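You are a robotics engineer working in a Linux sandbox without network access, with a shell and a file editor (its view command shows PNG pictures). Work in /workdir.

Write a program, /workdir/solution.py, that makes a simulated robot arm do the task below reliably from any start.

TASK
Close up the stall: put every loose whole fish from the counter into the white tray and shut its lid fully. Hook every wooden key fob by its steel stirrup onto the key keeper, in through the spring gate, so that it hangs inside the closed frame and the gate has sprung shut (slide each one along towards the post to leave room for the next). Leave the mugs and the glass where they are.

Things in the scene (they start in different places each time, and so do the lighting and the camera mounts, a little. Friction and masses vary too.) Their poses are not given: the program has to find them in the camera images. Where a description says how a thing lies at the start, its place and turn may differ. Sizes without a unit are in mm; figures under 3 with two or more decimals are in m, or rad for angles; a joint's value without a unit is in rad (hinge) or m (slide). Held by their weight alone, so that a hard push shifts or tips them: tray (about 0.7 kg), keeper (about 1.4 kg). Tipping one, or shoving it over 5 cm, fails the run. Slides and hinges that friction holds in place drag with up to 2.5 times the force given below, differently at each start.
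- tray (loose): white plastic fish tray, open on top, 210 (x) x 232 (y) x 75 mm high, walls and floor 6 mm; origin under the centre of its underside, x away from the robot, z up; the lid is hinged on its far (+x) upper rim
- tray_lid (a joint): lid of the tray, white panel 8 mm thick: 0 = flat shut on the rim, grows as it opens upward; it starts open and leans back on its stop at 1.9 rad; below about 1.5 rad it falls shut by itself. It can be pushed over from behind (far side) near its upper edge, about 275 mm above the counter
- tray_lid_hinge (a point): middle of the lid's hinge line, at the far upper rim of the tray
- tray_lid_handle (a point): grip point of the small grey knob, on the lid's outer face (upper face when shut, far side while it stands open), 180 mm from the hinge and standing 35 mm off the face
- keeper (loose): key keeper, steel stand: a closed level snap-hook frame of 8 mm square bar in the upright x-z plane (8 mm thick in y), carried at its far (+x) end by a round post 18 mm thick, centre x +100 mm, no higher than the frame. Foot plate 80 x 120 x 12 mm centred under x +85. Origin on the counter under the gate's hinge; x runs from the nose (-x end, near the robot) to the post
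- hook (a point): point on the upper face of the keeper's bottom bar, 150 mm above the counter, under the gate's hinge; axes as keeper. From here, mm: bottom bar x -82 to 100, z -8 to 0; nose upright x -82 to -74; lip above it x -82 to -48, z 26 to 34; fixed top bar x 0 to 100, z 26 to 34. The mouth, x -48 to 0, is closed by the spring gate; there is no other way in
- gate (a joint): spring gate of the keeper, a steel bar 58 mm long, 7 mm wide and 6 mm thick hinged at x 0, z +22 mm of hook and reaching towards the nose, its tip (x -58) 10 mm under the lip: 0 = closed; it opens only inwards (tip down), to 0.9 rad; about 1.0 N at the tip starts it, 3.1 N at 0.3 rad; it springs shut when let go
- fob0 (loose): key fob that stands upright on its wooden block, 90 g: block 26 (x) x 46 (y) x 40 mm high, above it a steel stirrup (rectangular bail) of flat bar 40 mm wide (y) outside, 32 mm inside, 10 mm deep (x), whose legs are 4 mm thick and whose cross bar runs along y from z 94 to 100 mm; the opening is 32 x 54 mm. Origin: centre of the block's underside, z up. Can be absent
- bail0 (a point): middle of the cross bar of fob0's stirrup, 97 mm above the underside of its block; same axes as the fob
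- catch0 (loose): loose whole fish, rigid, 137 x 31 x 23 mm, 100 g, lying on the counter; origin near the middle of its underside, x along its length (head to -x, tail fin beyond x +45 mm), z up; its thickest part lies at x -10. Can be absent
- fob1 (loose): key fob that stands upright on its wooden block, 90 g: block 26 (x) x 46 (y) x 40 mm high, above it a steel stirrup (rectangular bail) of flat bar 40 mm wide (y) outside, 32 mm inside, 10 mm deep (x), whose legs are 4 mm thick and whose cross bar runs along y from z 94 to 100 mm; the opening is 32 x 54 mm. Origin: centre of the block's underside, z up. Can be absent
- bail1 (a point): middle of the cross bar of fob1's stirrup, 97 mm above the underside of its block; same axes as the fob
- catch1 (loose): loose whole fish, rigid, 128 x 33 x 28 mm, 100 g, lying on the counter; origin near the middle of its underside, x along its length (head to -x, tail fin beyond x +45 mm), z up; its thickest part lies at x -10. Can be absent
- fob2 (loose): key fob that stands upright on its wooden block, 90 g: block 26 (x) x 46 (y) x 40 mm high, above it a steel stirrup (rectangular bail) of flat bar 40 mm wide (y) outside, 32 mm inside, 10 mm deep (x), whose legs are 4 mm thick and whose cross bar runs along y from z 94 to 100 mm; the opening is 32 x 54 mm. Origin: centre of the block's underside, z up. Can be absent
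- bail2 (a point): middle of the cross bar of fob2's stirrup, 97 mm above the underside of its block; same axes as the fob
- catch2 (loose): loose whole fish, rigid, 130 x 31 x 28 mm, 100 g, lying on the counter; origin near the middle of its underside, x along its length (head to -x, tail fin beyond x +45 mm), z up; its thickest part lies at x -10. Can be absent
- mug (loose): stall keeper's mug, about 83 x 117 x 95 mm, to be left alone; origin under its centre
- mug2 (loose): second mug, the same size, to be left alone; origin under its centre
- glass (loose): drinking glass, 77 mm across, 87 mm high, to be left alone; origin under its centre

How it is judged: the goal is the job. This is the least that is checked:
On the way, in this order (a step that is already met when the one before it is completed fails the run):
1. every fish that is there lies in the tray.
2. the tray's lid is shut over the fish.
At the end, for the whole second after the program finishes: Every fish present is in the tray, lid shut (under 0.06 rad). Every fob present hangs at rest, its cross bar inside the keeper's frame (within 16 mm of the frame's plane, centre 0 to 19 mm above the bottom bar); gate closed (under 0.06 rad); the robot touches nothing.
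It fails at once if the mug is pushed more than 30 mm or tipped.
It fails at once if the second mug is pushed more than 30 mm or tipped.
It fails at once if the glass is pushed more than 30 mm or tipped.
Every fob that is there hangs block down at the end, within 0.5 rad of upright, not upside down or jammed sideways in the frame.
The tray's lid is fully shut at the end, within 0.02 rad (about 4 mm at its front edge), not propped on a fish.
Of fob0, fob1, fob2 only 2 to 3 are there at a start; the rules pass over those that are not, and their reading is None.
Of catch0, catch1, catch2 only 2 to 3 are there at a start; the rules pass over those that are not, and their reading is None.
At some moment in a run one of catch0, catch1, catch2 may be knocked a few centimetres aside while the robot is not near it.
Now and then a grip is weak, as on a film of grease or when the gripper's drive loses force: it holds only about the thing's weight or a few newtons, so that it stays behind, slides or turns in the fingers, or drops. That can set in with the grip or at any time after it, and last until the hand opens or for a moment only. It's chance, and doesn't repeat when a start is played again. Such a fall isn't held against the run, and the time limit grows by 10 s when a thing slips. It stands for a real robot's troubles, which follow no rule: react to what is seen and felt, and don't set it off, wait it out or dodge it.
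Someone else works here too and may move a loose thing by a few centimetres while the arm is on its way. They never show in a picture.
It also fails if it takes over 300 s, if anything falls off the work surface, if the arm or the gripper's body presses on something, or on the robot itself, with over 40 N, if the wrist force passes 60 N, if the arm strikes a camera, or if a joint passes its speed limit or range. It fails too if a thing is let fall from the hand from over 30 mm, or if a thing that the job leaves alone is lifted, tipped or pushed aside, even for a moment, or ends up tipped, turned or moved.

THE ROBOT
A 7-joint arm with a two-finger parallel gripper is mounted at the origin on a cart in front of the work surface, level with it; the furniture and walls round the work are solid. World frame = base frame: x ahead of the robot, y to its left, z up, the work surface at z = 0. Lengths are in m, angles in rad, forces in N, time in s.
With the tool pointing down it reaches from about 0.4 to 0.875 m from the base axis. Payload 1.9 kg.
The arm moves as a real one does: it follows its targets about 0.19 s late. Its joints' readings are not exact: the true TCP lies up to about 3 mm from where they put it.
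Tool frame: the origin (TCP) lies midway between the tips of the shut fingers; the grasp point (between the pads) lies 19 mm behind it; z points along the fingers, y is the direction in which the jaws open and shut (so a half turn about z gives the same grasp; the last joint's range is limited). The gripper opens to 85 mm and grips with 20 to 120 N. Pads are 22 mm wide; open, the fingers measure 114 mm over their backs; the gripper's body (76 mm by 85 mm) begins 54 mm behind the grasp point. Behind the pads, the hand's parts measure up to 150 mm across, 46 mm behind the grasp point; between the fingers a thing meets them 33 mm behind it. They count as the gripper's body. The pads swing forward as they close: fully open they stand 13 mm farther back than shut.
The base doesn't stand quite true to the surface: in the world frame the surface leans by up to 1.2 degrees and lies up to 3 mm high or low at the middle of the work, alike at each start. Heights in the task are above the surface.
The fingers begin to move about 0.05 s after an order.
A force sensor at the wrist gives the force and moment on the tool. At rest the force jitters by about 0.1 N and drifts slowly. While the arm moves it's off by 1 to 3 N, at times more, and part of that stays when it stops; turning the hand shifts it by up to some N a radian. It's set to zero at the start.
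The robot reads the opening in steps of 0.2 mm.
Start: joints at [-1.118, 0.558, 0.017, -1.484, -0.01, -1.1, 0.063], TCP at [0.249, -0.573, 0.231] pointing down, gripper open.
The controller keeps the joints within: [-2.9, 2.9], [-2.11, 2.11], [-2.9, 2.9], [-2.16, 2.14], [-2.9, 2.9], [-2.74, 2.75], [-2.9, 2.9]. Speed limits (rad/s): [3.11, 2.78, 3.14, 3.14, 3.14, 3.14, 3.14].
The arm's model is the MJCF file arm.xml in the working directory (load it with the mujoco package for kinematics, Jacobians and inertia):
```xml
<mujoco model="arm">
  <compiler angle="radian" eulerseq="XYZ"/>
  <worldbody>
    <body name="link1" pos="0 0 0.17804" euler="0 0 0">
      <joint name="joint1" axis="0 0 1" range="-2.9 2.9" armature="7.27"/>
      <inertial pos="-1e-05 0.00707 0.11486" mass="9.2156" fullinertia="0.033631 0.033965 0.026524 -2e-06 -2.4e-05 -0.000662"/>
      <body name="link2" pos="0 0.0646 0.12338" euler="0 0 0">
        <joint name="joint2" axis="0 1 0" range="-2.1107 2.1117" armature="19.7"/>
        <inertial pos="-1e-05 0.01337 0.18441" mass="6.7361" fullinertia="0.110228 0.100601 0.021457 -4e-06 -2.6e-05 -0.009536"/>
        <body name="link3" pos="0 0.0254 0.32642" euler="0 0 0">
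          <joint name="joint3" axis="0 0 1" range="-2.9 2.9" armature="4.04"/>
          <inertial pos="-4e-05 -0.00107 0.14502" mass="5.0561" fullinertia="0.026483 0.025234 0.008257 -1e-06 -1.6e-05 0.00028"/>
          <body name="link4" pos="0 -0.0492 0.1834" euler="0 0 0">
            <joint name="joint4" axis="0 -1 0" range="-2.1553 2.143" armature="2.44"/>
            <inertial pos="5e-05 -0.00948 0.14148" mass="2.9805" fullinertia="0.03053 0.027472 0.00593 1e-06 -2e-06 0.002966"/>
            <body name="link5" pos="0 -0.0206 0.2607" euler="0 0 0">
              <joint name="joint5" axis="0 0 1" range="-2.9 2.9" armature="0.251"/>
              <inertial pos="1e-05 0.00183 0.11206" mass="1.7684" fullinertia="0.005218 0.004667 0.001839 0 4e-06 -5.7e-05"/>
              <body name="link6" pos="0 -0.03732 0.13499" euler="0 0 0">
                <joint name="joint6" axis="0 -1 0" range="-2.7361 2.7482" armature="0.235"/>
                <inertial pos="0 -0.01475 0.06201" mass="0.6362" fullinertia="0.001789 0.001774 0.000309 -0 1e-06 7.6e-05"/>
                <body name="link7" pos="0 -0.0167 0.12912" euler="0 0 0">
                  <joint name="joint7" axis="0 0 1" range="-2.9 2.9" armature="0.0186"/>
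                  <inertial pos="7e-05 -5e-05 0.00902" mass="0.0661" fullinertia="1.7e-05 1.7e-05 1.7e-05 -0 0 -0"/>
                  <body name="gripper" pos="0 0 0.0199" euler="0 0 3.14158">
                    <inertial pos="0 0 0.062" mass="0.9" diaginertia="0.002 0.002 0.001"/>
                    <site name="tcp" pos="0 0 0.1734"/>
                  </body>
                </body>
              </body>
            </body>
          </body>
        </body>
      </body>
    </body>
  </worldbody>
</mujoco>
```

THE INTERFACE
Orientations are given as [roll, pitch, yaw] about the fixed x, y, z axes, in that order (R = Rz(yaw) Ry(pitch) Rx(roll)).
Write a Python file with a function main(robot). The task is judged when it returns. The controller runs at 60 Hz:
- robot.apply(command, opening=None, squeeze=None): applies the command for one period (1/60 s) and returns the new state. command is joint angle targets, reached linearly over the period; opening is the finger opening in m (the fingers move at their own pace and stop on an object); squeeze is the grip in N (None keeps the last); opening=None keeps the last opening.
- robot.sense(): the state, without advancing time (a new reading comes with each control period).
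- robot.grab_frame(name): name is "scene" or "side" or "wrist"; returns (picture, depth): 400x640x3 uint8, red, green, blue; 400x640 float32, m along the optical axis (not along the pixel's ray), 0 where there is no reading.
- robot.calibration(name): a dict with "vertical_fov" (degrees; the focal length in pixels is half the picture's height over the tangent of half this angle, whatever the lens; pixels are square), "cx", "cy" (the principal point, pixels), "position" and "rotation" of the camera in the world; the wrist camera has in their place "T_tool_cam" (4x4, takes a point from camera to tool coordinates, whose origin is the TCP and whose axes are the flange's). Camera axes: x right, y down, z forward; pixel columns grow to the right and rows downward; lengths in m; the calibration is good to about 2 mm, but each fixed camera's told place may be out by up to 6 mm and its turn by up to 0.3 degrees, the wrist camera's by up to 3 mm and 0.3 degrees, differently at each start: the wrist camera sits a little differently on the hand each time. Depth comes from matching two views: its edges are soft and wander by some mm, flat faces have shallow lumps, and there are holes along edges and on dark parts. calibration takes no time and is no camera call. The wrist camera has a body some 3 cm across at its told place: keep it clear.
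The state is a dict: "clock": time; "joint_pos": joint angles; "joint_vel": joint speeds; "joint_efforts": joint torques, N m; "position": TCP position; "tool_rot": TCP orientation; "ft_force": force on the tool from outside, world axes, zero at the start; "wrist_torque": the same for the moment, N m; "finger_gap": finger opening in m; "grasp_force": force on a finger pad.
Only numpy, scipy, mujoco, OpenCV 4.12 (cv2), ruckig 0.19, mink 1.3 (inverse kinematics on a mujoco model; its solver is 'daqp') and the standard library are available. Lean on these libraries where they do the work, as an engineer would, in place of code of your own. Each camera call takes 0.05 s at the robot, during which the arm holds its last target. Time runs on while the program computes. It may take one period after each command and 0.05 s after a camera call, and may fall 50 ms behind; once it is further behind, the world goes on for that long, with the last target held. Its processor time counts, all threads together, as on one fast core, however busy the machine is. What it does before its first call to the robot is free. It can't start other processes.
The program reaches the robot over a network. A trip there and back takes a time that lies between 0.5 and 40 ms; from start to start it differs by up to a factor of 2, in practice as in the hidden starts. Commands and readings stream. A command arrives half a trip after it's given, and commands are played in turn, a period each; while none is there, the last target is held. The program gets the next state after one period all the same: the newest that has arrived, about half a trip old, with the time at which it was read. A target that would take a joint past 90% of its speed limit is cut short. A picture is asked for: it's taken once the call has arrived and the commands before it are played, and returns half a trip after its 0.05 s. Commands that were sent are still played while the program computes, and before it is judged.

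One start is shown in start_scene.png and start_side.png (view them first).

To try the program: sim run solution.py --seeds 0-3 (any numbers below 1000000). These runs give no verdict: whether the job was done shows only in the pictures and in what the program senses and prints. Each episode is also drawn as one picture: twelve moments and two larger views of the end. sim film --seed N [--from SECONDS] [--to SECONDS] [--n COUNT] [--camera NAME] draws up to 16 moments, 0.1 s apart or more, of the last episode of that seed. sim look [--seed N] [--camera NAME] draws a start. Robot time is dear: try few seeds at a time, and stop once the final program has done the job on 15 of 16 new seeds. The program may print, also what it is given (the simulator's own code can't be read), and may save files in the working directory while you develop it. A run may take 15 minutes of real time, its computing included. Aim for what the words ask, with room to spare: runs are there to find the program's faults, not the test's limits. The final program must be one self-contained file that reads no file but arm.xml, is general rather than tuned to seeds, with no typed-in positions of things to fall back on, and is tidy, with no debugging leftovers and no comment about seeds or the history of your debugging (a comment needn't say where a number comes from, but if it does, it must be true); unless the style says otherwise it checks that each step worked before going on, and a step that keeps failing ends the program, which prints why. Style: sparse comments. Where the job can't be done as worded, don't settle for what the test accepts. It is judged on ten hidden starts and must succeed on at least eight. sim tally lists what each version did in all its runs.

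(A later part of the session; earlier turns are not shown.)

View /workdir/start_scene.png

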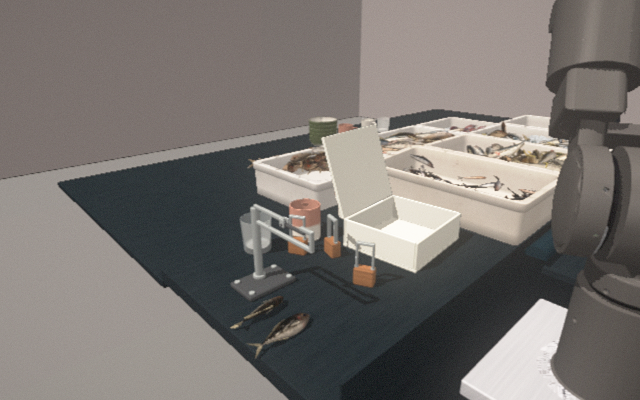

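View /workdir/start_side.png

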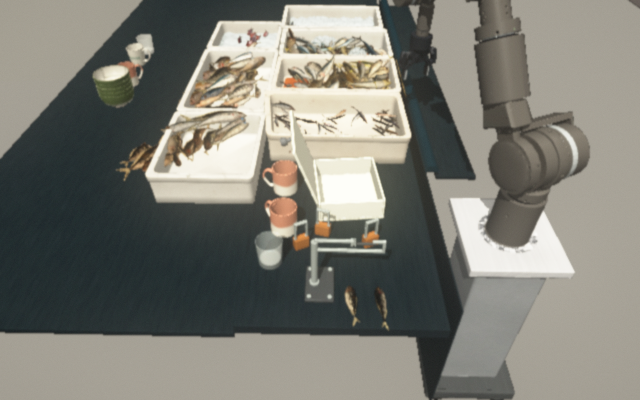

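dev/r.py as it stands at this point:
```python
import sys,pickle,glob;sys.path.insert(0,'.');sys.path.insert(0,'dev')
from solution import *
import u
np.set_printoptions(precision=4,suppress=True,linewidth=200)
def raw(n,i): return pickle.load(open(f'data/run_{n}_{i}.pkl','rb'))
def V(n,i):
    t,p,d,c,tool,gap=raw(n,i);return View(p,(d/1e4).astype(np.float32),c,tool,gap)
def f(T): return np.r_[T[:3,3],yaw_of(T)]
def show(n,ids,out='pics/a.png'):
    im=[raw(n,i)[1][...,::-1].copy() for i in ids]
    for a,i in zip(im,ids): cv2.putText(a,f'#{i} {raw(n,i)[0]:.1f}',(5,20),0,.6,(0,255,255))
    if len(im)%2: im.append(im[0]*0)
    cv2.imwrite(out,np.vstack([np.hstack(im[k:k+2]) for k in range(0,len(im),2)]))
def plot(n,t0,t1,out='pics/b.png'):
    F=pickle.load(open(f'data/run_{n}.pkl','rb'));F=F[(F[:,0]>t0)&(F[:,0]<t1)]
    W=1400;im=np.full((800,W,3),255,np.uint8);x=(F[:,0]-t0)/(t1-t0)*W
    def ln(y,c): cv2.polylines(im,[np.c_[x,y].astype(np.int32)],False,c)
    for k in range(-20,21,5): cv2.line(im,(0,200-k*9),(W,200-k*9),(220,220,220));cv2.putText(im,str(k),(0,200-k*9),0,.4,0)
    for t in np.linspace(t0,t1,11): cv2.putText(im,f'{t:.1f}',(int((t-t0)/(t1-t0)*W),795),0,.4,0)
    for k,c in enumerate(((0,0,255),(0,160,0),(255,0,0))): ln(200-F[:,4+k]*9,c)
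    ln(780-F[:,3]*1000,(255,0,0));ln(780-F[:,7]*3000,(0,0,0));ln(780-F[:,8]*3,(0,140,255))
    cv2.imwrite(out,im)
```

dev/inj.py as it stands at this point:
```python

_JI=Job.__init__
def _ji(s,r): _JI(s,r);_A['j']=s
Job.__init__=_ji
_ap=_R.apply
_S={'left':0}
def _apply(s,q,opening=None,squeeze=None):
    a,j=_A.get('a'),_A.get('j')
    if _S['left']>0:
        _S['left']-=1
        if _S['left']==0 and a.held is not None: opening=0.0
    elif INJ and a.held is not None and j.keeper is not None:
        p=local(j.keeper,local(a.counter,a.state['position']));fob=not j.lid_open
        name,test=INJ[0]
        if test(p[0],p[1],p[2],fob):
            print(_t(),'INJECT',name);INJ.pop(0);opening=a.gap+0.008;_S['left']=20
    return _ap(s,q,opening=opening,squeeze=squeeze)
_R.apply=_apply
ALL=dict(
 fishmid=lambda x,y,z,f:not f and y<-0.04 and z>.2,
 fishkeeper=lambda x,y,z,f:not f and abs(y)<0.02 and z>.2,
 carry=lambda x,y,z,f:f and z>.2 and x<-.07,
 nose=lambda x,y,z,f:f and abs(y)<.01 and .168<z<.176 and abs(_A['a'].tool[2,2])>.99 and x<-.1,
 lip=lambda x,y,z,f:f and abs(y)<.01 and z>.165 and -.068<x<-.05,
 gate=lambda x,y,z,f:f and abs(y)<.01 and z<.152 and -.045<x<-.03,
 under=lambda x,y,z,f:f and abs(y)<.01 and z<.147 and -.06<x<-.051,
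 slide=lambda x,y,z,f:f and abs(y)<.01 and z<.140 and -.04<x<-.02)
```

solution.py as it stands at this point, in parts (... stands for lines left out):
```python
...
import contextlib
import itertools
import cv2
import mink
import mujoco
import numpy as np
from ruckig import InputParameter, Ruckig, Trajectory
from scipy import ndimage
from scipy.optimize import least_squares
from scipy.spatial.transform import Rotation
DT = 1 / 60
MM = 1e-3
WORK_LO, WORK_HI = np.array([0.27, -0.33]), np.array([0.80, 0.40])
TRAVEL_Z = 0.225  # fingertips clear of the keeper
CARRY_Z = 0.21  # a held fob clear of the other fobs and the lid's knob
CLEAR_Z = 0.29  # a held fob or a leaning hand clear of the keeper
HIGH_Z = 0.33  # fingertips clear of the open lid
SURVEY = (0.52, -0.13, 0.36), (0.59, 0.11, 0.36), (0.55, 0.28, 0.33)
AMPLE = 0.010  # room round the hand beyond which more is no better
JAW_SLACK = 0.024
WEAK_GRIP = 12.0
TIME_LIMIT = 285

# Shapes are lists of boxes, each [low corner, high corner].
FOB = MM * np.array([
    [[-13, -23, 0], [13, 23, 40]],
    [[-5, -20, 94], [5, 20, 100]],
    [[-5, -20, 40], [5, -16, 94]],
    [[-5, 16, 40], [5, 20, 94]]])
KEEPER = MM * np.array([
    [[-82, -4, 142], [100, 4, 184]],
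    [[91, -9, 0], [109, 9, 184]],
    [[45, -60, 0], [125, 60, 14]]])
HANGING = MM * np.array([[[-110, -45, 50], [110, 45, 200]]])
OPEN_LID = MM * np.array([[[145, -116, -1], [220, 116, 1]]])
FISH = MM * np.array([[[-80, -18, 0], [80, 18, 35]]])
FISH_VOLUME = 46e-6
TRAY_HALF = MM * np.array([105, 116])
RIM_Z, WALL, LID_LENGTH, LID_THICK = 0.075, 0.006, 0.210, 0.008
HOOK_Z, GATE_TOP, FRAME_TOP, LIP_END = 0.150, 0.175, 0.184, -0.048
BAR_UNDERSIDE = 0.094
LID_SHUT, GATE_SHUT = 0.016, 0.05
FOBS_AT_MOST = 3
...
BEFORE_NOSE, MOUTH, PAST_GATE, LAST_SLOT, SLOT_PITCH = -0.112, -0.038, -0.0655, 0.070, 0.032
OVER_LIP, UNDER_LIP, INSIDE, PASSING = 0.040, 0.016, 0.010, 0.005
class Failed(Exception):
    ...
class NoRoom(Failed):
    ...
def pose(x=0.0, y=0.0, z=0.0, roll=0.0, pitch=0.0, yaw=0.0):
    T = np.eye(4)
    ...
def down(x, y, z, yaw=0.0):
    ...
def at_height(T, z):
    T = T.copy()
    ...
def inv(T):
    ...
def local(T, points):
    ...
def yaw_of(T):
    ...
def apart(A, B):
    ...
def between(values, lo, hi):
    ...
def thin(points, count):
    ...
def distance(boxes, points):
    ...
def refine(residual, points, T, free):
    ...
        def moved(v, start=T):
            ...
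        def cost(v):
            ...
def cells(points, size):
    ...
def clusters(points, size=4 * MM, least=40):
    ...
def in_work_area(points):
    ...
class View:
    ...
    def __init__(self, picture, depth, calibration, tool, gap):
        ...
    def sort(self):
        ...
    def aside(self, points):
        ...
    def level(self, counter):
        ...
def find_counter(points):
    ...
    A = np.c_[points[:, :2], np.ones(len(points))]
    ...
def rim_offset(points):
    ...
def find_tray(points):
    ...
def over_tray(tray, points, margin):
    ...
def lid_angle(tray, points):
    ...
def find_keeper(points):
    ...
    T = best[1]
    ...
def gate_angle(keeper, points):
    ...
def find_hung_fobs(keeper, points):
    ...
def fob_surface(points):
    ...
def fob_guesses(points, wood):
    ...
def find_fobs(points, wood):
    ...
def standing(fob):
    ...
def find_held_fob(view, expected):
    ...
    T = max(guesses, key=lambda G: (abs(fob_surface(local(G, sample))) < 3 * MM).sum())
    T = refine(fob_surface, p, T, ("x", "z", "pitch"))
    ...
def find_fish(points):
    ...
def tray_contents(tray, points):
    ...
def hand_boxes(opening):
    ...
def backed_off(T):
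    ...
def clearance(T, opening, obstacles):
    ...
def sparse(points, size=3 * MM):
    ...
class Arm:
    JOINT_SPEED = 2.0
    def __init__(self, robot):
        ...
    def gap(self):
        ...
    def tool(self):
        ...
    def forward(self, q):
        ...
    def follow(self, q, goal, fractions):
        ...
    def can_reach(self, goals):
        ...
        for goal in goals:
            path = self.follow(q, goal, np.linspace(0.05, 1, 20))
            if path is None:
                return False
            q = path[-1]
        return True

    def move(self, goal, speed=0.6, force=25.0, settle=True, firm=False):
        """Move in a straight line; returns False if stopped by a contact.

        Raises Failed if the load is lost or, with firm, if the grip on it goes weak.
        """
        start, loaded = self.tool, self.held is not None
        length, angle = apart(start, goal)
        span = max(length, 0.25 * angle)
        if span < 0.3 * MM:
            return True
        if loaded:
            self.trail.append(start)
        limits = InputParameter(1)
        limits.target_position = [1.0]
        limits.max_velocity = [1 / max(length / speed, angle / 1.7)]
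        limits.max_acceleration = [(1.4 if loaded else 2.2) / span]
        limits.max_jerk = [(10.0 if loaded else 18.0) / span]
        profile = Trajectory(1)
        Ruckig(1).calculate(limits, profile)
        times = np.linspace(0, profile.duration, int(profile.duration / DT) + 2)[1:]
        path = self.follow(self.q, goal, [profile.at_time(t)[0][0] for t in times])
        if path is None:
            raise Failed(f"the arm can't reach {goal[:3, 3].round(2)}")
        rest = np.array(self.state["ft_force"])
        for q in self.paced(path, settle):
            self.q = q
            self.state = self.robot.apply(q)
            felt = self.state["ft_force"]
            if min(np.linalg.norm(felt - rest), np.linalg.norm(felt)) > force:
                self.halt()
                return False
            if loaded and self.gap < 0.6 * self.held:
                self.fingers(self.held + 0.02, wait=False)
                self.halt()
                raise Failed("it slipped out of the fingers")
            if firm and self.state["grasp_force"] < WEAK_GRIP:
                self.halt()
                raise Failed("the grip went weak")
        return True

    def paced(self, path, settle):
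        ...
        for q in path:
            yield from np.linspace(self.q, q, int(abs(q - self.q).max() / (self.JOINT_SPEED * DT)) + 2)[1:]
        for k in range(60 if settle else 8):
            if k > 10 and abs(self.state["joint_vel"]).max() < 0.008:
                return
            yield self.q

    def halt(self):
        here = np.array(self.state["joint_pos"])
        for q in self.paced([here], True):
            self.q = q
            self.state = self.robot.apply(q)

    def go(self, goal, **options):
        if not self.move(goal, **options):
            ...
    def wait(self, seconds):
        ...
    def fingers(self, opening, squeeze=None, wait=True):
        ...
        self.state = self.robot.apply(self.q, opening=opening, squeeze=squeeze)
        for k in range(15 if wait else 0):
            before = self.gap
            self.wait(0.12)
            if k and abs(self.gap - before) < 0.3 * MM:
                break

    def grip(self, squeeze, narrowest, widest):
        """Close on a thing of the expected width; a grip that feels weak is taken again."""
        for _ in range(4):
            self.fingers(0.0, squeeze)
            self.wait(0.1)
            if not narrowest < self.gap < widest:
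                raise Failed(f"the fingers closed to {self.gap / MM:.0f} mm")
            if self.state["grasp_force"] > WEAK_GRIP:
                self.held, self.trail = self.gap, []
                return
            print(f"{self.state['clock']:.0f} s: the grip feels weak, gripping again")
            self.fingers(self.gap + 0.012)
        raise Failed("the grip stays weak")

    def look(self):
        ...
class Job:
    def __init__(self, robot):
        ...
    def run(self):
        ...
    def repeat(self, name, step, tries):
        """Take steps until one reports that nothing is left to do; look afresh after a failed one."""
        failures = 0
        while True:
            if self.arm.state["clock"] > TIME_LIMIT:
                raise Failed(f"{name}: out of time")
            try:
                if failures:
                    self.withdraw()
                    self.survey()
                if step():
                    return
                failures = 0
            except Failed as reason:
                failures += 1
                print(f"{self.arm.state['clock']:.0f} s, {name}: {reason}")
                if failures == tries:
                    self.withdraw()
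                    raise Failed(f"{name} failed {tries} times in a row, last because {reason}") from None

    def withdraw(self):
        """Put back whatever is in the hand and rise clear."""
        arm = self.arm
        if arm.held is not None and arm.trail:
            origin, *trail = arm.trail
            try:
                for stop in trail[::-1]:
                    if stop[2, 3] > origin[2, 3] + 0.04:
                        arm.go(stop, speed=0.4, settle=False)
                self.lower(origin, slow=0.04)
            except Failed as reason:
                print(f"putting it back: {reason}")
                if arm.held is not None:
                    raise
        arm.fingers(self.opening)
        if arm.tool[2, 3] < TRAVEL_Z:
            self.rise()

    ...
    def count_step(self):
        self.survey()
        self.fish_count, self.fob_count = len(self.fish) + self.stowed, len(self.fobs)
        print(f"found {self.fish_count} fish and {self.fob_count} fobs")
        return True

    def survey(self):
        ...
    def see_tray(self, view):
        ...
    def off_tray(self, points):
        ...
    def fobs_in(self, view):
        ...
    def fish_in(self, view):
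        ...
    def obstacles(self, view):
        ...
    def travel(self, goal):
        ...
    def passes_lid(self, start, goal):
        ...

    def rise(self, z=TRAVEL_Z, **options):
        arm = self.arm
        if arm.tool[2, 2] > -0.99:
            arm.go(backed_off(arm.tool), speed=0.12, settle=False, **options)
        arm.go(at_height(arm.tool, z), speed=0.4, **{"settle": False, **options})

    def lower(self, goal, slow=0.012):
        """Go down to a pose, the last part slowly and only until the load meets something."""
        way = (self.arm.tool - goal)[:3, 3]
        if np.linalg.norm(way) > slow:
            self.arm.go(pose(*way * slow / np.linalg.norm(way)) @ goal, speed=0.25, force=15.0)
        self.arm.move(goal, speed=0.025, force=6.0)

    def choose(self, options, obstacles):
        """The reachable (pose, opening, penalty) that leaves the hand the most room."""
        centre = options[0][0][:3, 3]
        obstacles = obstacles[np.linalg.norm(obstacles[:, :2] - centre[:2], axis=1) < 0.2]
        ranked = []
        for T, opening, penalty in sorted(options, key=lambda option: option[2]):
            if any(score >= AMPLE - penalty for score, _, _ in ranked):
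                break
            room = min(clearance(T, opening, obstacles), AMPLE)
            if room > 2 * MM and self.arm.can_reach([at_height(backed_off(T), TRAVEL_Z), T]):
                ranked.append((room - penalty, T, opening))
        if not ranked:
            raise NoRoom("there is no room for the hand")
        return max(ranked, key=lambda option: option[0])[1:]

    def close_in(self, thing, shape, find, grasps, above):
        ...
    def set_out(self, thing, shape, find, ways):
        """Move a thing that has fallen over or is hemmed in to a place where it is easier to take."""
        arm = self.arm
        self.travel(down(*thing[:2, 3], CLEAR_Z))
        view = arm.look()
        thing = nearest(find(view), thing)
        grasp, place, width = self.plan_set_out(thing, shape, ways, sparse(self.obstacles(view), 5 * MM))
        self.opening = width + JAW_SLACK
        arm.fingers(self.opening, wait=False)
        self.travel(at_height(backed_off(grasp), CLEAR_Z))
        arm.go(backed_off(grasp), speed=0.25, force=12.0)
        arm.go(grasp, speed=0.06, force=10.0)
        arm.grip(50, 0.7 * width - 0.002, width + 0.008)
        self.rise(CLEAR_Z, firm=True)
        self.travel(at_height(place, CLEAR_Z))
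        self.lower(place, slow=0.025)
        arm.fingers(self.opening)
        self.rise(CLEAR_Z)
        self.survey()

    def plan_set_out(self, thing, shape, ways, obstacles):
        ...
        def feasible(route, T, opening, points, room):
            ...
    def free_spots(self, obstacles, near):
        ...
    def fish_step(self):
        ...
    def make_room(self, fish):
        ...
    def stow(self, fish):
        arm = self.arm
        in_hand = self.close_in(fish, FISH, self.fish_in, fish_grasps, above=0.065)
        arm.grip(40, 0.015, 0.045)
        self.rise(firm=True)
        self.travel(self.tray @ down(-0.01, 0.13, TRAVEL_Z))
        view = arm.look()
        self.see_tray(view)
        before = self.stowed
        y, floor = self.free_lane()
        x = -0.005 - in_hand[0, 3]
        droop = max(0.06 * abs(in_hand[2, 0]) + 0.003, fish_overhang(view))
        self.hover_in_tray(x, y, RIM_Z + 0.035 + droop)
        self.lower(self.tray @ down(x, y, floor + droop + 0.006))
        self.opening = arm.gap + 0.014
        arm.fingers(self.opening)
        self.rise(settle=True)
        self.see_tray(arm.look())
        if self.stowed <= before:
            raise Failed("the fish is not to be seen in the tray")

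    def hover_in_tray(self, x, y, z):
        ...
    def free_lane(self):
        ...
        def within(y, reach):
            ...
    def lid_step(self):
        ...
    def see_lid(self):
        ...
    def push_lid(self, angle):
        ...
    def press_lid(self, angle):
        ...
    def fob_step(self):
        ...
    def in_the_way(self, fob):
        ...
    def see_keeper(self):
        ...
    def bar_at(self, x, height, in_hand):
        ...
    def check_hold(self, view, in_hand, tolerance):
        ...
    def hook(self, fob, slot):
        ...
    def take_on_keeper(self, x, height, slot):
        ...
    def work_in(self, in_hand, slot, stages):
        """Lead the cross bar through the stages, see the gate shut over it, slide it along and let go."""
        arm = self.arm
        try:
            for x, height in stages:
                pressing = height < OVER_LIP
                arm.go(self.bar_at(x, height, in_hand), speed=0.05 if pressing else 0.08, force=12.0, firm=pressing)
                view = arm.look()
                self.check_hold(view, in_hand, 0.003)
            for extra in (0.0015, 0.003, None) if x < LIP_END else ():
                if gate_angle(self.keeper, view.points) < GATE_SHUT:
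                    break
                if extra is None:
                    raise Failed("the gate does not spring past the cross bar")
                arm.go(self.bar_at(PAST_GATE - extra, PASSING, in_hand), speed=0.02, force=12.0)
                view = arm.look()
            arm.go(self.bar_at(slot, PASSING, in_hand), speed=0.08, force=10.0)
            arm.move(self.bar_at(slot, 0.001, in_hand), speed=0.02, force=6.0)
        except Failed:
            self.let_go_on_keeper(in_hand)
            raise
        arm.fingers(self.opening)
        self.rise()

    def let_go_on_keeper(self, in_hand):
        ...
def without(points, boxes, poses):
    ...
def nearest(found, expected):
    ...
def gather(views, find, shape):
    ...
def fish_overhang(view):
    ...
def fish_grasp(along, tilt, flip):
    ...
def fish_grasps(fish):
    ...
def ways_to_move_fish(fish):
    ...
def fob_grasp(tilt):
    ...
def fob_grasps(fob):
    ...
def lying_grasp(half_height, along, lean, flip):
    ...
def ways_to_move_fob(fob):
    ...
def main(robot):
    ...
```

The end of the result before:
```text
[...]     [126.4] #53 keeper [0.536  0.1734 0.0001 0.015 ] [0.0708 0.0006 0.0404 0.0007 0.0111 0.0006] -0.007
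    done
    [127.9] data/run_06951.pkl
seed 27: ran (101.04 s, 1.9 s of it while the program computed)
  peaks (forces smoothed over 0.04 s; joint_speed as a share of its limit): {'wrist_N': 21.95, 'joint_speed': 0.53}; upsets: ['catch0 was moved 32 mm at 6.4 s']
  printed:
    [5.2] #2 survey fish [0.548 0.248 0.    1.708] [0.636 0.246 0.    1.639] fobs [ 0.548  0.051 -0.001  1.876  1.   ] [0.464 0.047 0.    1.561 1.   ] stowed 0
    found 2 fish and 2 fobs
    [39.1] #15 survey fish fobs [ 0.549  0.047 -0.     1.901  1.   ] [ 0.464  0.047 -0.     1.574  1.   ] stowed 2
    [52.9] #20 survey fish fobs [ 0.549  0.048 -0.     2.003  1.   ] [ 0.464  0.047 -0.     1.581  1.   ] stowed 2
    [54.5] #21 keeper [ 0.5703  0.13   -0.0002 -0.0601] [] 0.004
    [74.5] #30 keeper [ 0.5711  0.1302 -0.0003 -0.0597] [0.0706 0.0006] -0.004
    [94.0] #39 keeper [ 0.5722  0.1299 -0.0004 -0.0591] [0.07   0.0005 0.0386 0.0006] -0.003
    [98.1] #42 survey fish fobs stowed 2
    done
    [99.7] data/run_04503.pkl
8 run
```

```bash
cd /workdir; sim film --seed 25 --from 111.4 --to 112.5 --n 8 --camera wrist; python -c "
import sys;sys.path.insert(0,'dev')
from r import *
plot('06040',98.5,103,'pics/a.png');plot('06032',120,124.5)
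cv2.imwrite('pics/a.png',np.vstack([cv2.imread('pics/a.png'),cv2.imread('pics/b.png')]))"
```

View /workdir/pics/a.png

```text
picture: /workdir/pics/part_2_25.png
```

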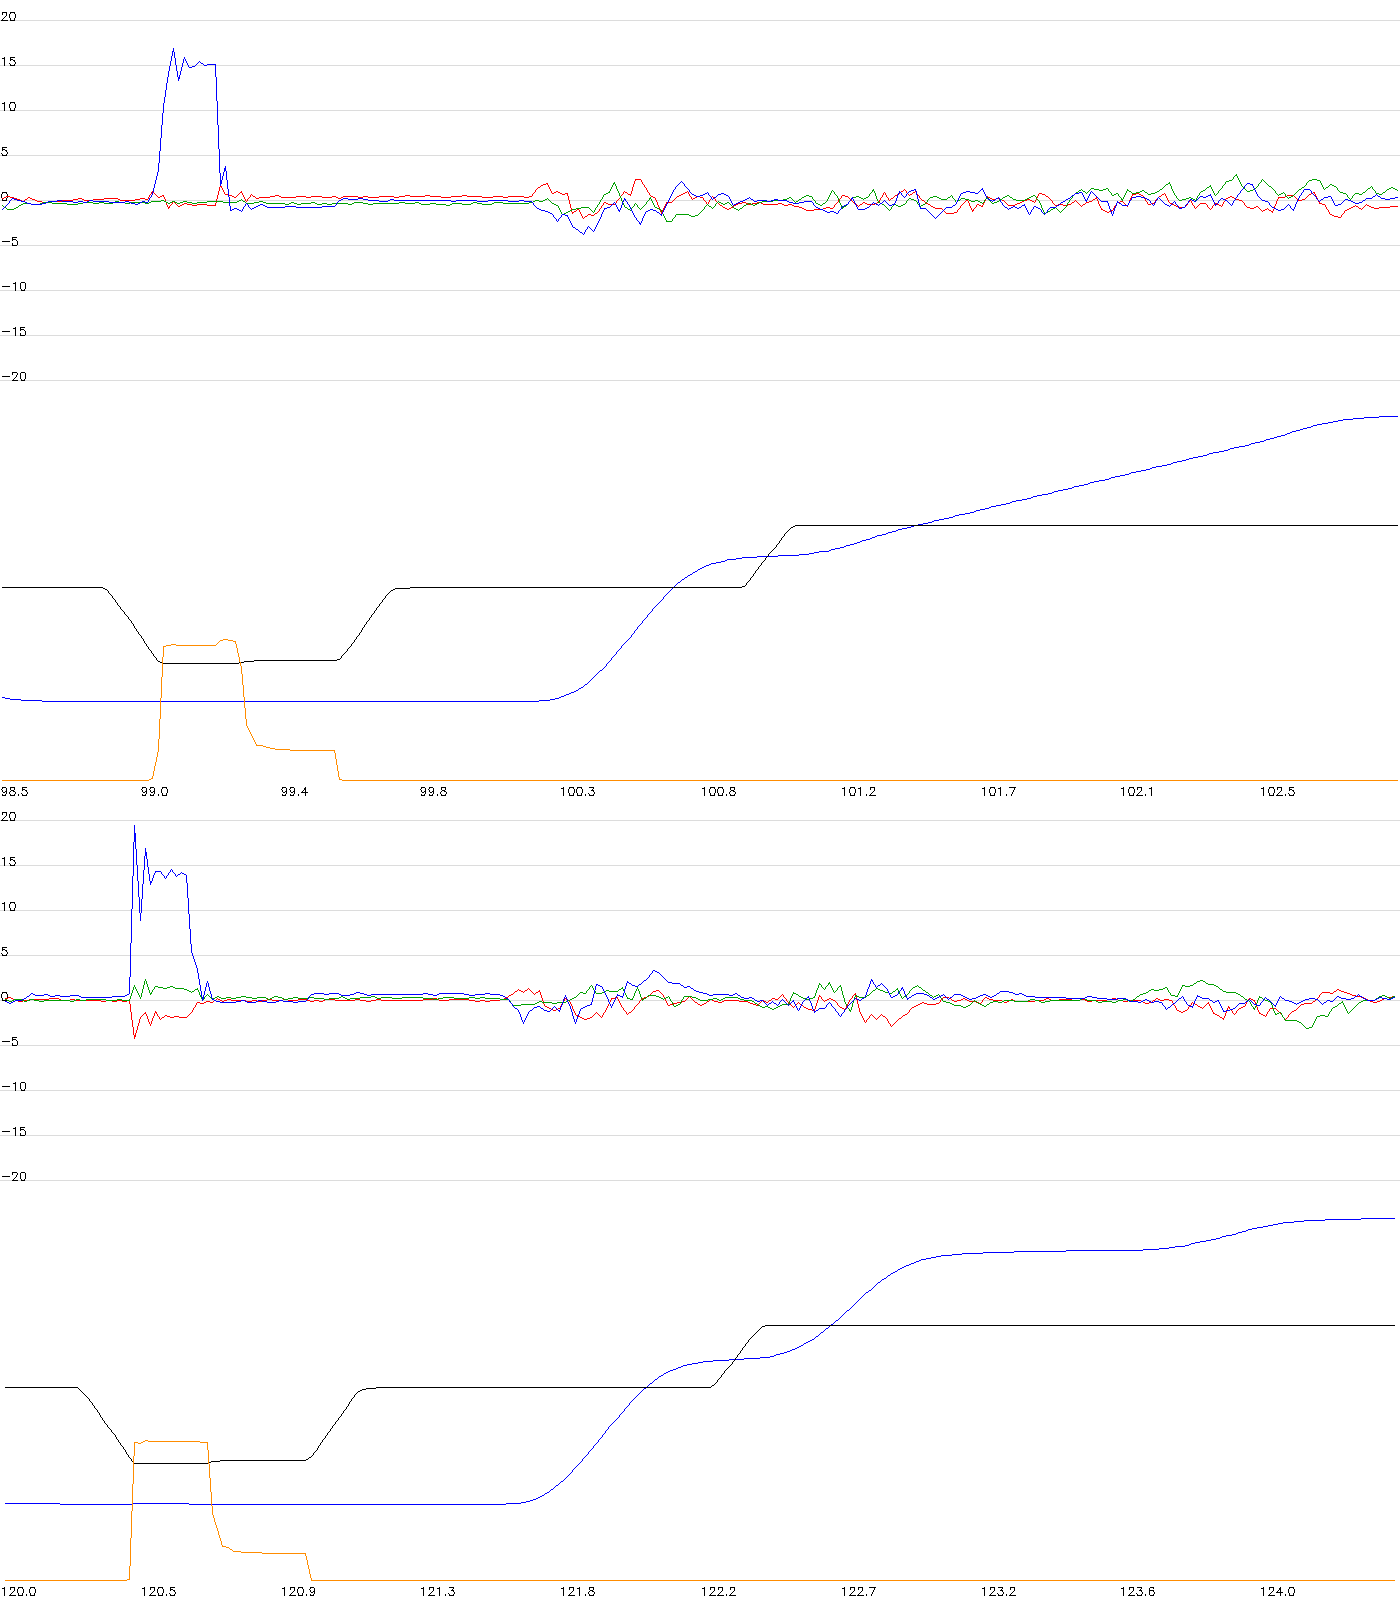

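View /workdir/pics/part_2_25.png

```bash
cd /workdir; sim film --seed 25 --from 109.8 --to 112.5 --n 16 --camera scene
```

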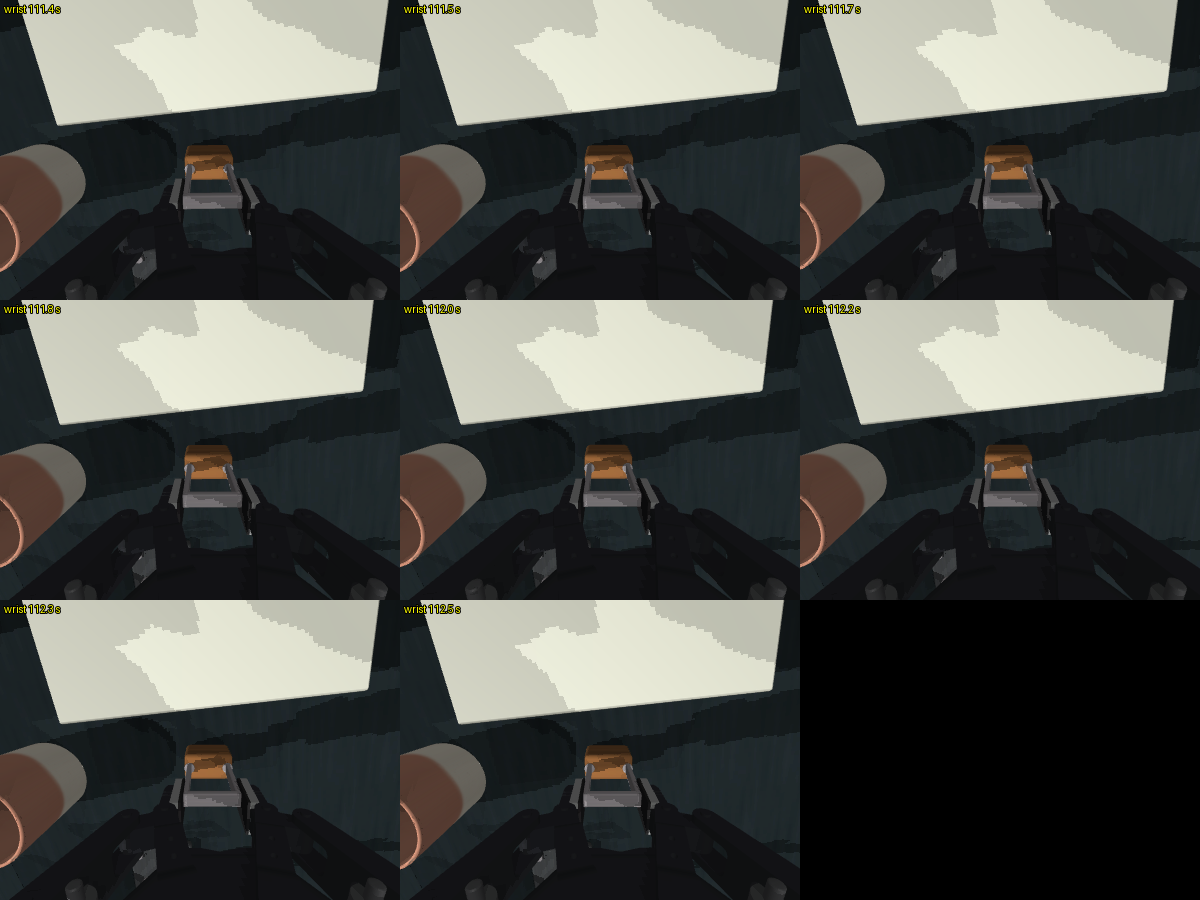

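```text
picture: /workdir/pics/part_3_25.png
```

```bash
cd /workdir; python - <<'E'
s=open('solution.py').read()
def rep(a,b):
    global s
    assert s.count(a)==1,(s.count(a),a);s=s.replace(a,b)
def sub(a,b,new):
    global s
    i=s.index(a);j=s.index(b,i);s=s[:i]+new+s[j:]
rep("force=25.0, settle=True, firm=False):","force=25.0, settle=True, firm=False, release=None):")
rep('''returns False if stopped by a contact.
''','''a contact stops it, opens the fingers to release and returns False.
''')
rep('''Move in a straight line; a contact stops it, opens the fingers to release and returns False.

''','''Move in a straight line; returns False if stopped by a contact.

        With release, a contact opens the fingers that wide at once.
''')
rep('''> force:
                self.halt()
''','''> force:
                touched = np.array(self.state["joint_pos"])
                if release is not None:
                    self.fingers(release, wait=False)
                self.halt(touched)
''')
s=s.replace("                self.halt()\n","                self.halt(self.q)\n")
rep('''    def halt(self):
        here = np.array(self.state["joint_pos"])
''','''    def halt(self, here):
''')
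rep('''    def grip(self, squeeze''','''    def loosen(self):
        self.state = self.robot.apply(self.q, squeeze=LEAST_SQUEEZE)

    def grip(self, squeeze''')
rep("WEAK_GRIP = 12.0\n","LEAST_SQUEEZE, WEAK_GRIP = 20.0, 12.0\n")
sub("    def lower(self","    def choose",'''    def set_down(self, goal, slow=0.012, speed=0.02):
        """Take the load down to a pose, the last part slowly and loosely; let go there or on touching."""
        arm = self.arm
        way = (arm.tool - goal)[:3, 3]
        if np.linalg.norm(way) > slow:
            arm.go(pose(*way * slow / np.linalg.norm(way)) @ goal, speed=0.25, force=15.0)
        arm.loosen()
        arm.move(goal, speed=speed, force=5.0, release=self.opening)
        arm.fingers(self.opening)

''')
rep("self.lower(origin, slow=0.04)","self.set_down(pose(z=0.003) @ origin, slow=0.035, speed=0.012)")
rep('''        self.lower(place, slow=0.025)
        arm.fingers(self.opening)
''','''        self.set_down(place, slow=0.025, speed=0.015)
''')
rep('''        self.lower(self.tray @ down(x, y, floor + droop + 0.006))
        self.opening = arm.gap + 0.014
        arm.fingers(self.opening)
''','''        self.opening = arm.gap + 0.014
        self.set_down(self.tray @ down(x, y, floor + droop + 0.006))
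''')
rep('''            arm.move(self.bar_at(slot, 0.001, in_hand), speed=0.02, force=6.0)
''','''            self.set_down(self.bar_at(slot, 0.002, in_hand), speed=0.012)
''')
rep('''            raise
        arm.fingers(self.opening)
        self.rise()''','''            raise
        self.rise()''')
rep('''        self.survey()
        return True

    def see_lid''','''        self.survey()
        self.fob_count = max(self.fob_count, len(self.fobs))
        return True

    def see_lid''')
open('solution.py','w').write(s)
s=open('dev/inj.py').read()
s=s.replace("opening=a.gap+0.008;_S['left']=20","opening=a.gap+(0.0025 if name[0]=='_' else 0.008);_S['left']=3 if name[0]=='_' else 20")
s=s.replace(" slide=lambda"," _lift=lambda x,y,z,f:f and .081<z<.09,\n _rise=lambda x,y,z,f:f and .11<z<.15 and abs(y)>.03,\n _fish=lambda x,y,z,f:not f and .03<z<.1 and y>0,\n _slide=lambda x,y,z,f:f and abs(y)<.01 and z<.140 and 0<x<.02,\n slide=lambda")
open('dev/inj.py','w').write(s)
E
mk(){ cat solution.py dev/log.py dev/inj.py > dev/$1.py; echo "INJ=[(n,ALL[n]) for n in '$2'.split()]" >> dev/$1.py; }
mk ia "_fish _lift _rise lip gate _slide"; rm data/run_*; sim run dev/ia.py --seeds 25 | cut -c1-220
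```

```text
seed 25: ran (202.85 s, 4.92 s of it while the program computed)
  peaks (forces smoothed over 0.04 s; joint_speed as a share of its limit): {'wrist_N': 33.42, 'joint_speed': 0.61}
  printed:
    [5.2] #2 survey fish [0.502 0.284 0.    1.326] [0.613 0.291 0.    1.842] fobs [ 0.441  0.009 -0.     1.672  1.   ] [ 0.603  0.002 -0.     1.365  1.   ] [ 0.518 -0.014  0.001  1.439  1.   ] stowed 0
    found 2 fish and 3 fobs
    [11.2] INJECT _fish
    12 s, stowing the fish: the grip went weak
    [23.0] #7 survey fish [0.501 0.284 0.    1.311] [0.611 0.29  0.    1.841] fobs [0.441 0.009 0.    1.675 1.   ] [0.602 0.002 0.    1.402 1.   ] [ 0.517 -0.014  0.001  1.412  1.   ] stowed 0
    [56.4] #20 survey fish fobs [ 0.441  0.009 -0.     1.685  1.   ] [ 0.604  0.001 -0.     1.39   1.   ] [ 0.517 -0.015  0.001  1.432  1.   ] stowed 2
    [58.8] #21 lid 1.8833 [ 0.5085 -0.1898  0.     -0.0315]
    [66.6] #22 lid -0.0002 [ 0.5085 -0.1898  0.     -0.0315]
    [70.3] #25 survey fish fobs [ 0.441  0.009 -0.     1.669  1.   ] [ 0.602  0.002 -0.     1.379  1.   ] [ 0.517 -0.014  0.001  1.459  1.   ] stowed 2
    [71.9] #26 keeper [ 0.5143  0.1642 -0.0001 -0.1128] [] 0.003
    [73.9] choose [ 0.6074  0.0011  0.0764 -1.789 ] tilt 0.0 0.052 room 0.0133
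    [77.2] INJECT _lift
    77 s, hooking the fobs: the grip went weak
    [84.4] #31 survey fish fobs [ 0.441  0.011 -0.     1.6    1.   ] [ 0.606  0.001 -0.     1.373  1.   ] [ 0.518 -0.014  0.001  1.445  1.   ] stowed 2
    [86.2] #32 keeper [ 0.514   0.1642 -0.0001 -0.1133] [] 0.0
    [88.2] choose [ 0.6081  0.001   0.0763 -1.7997] tilt 0.0 0.052 room 0.0129
    [92.2] INJECT _rise
    93 s, hooking the fobs: the grip went weak
    [102.5] #38 survey fish fobs [ 0.441  0.01  -0.     1.664  1.   ] [ 0.605  0.002 -0.     1.357  1.   ] [ 0.518 -0.015  0.001  1.419  1.   ] stowed 2
    [104.2] #39 keeper [ 0.5151  0.1641 -0.0001 -0.1129] [] -0.004
    [106.2] choose [ 0.608   0.0013  0.0764 -1.8049] tilt 0.0 0.052 room 0.0136
    [115.7] INJECT lip
    117 s, hooking the fobs: it slipped out of the fingers
    [121.8] #47 survey fish fobs [ 0.441  0.009 -0.     1.684  1.   ] [ 0.517 -0.015  0.001  1.462  1.   ] stowed 2
    [123.7] #48 keeper [ 0.5149  0.1641 -0.0002 -0.1102] [-0.059   0.0344] 0.001
    [128.9] INJECT gate
    130 s, hooking the fobs: the grip went weak
    [135.2] #55 survey fish fobs [0.441 0.01  0.    1.68  1.   ] [ 0.517 -0.015  0.001  1.446  1.   ] stowed 2
    [137.1] #56 keeper [ 0.5156  0.1641 -0.0001 -0.1103] [-0.0367  0.0254] -0.004
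    [144.5] INJECT _slide
    [148.3] #62 keeper [ 0.5146  0.1641 -0.0002 -0.1124] [0.0694 0.0008] -0.002
    [167.4] #71 keeper [ 0.515   0.1641 -0.0001 -0.1104] [0.0691 0.0006 0.0386 0.0007] 0.006
    173 s, hooking the fobs: the grip went weak
    [180.2] #76 survey fish fobs [ 0.519 -0.014  0.001  1.407  1.   ] stowed 2
    [181.7] #77 keeper [ 0.5155  0.164  -0.     -0.1124] [0.0686 0.0008 0.038  0.0008] -0.004
    [200.0] #86 keeper [ 0.5145  0.1641 -0.0001 -0.1123] [0.0697 0.0006 0.0394 0.0008 0.0088 0.0005] 0.006
    done
    [201.5] data/run_06444.pkl
    weak 173.06 173.28 pos [ 0.5207 -0.0153  0.0767] N 11.4 gap 0.0398 0.0398
seed 25 drawn, picture: /workdir/pics/film_34_25.png
1 run
```

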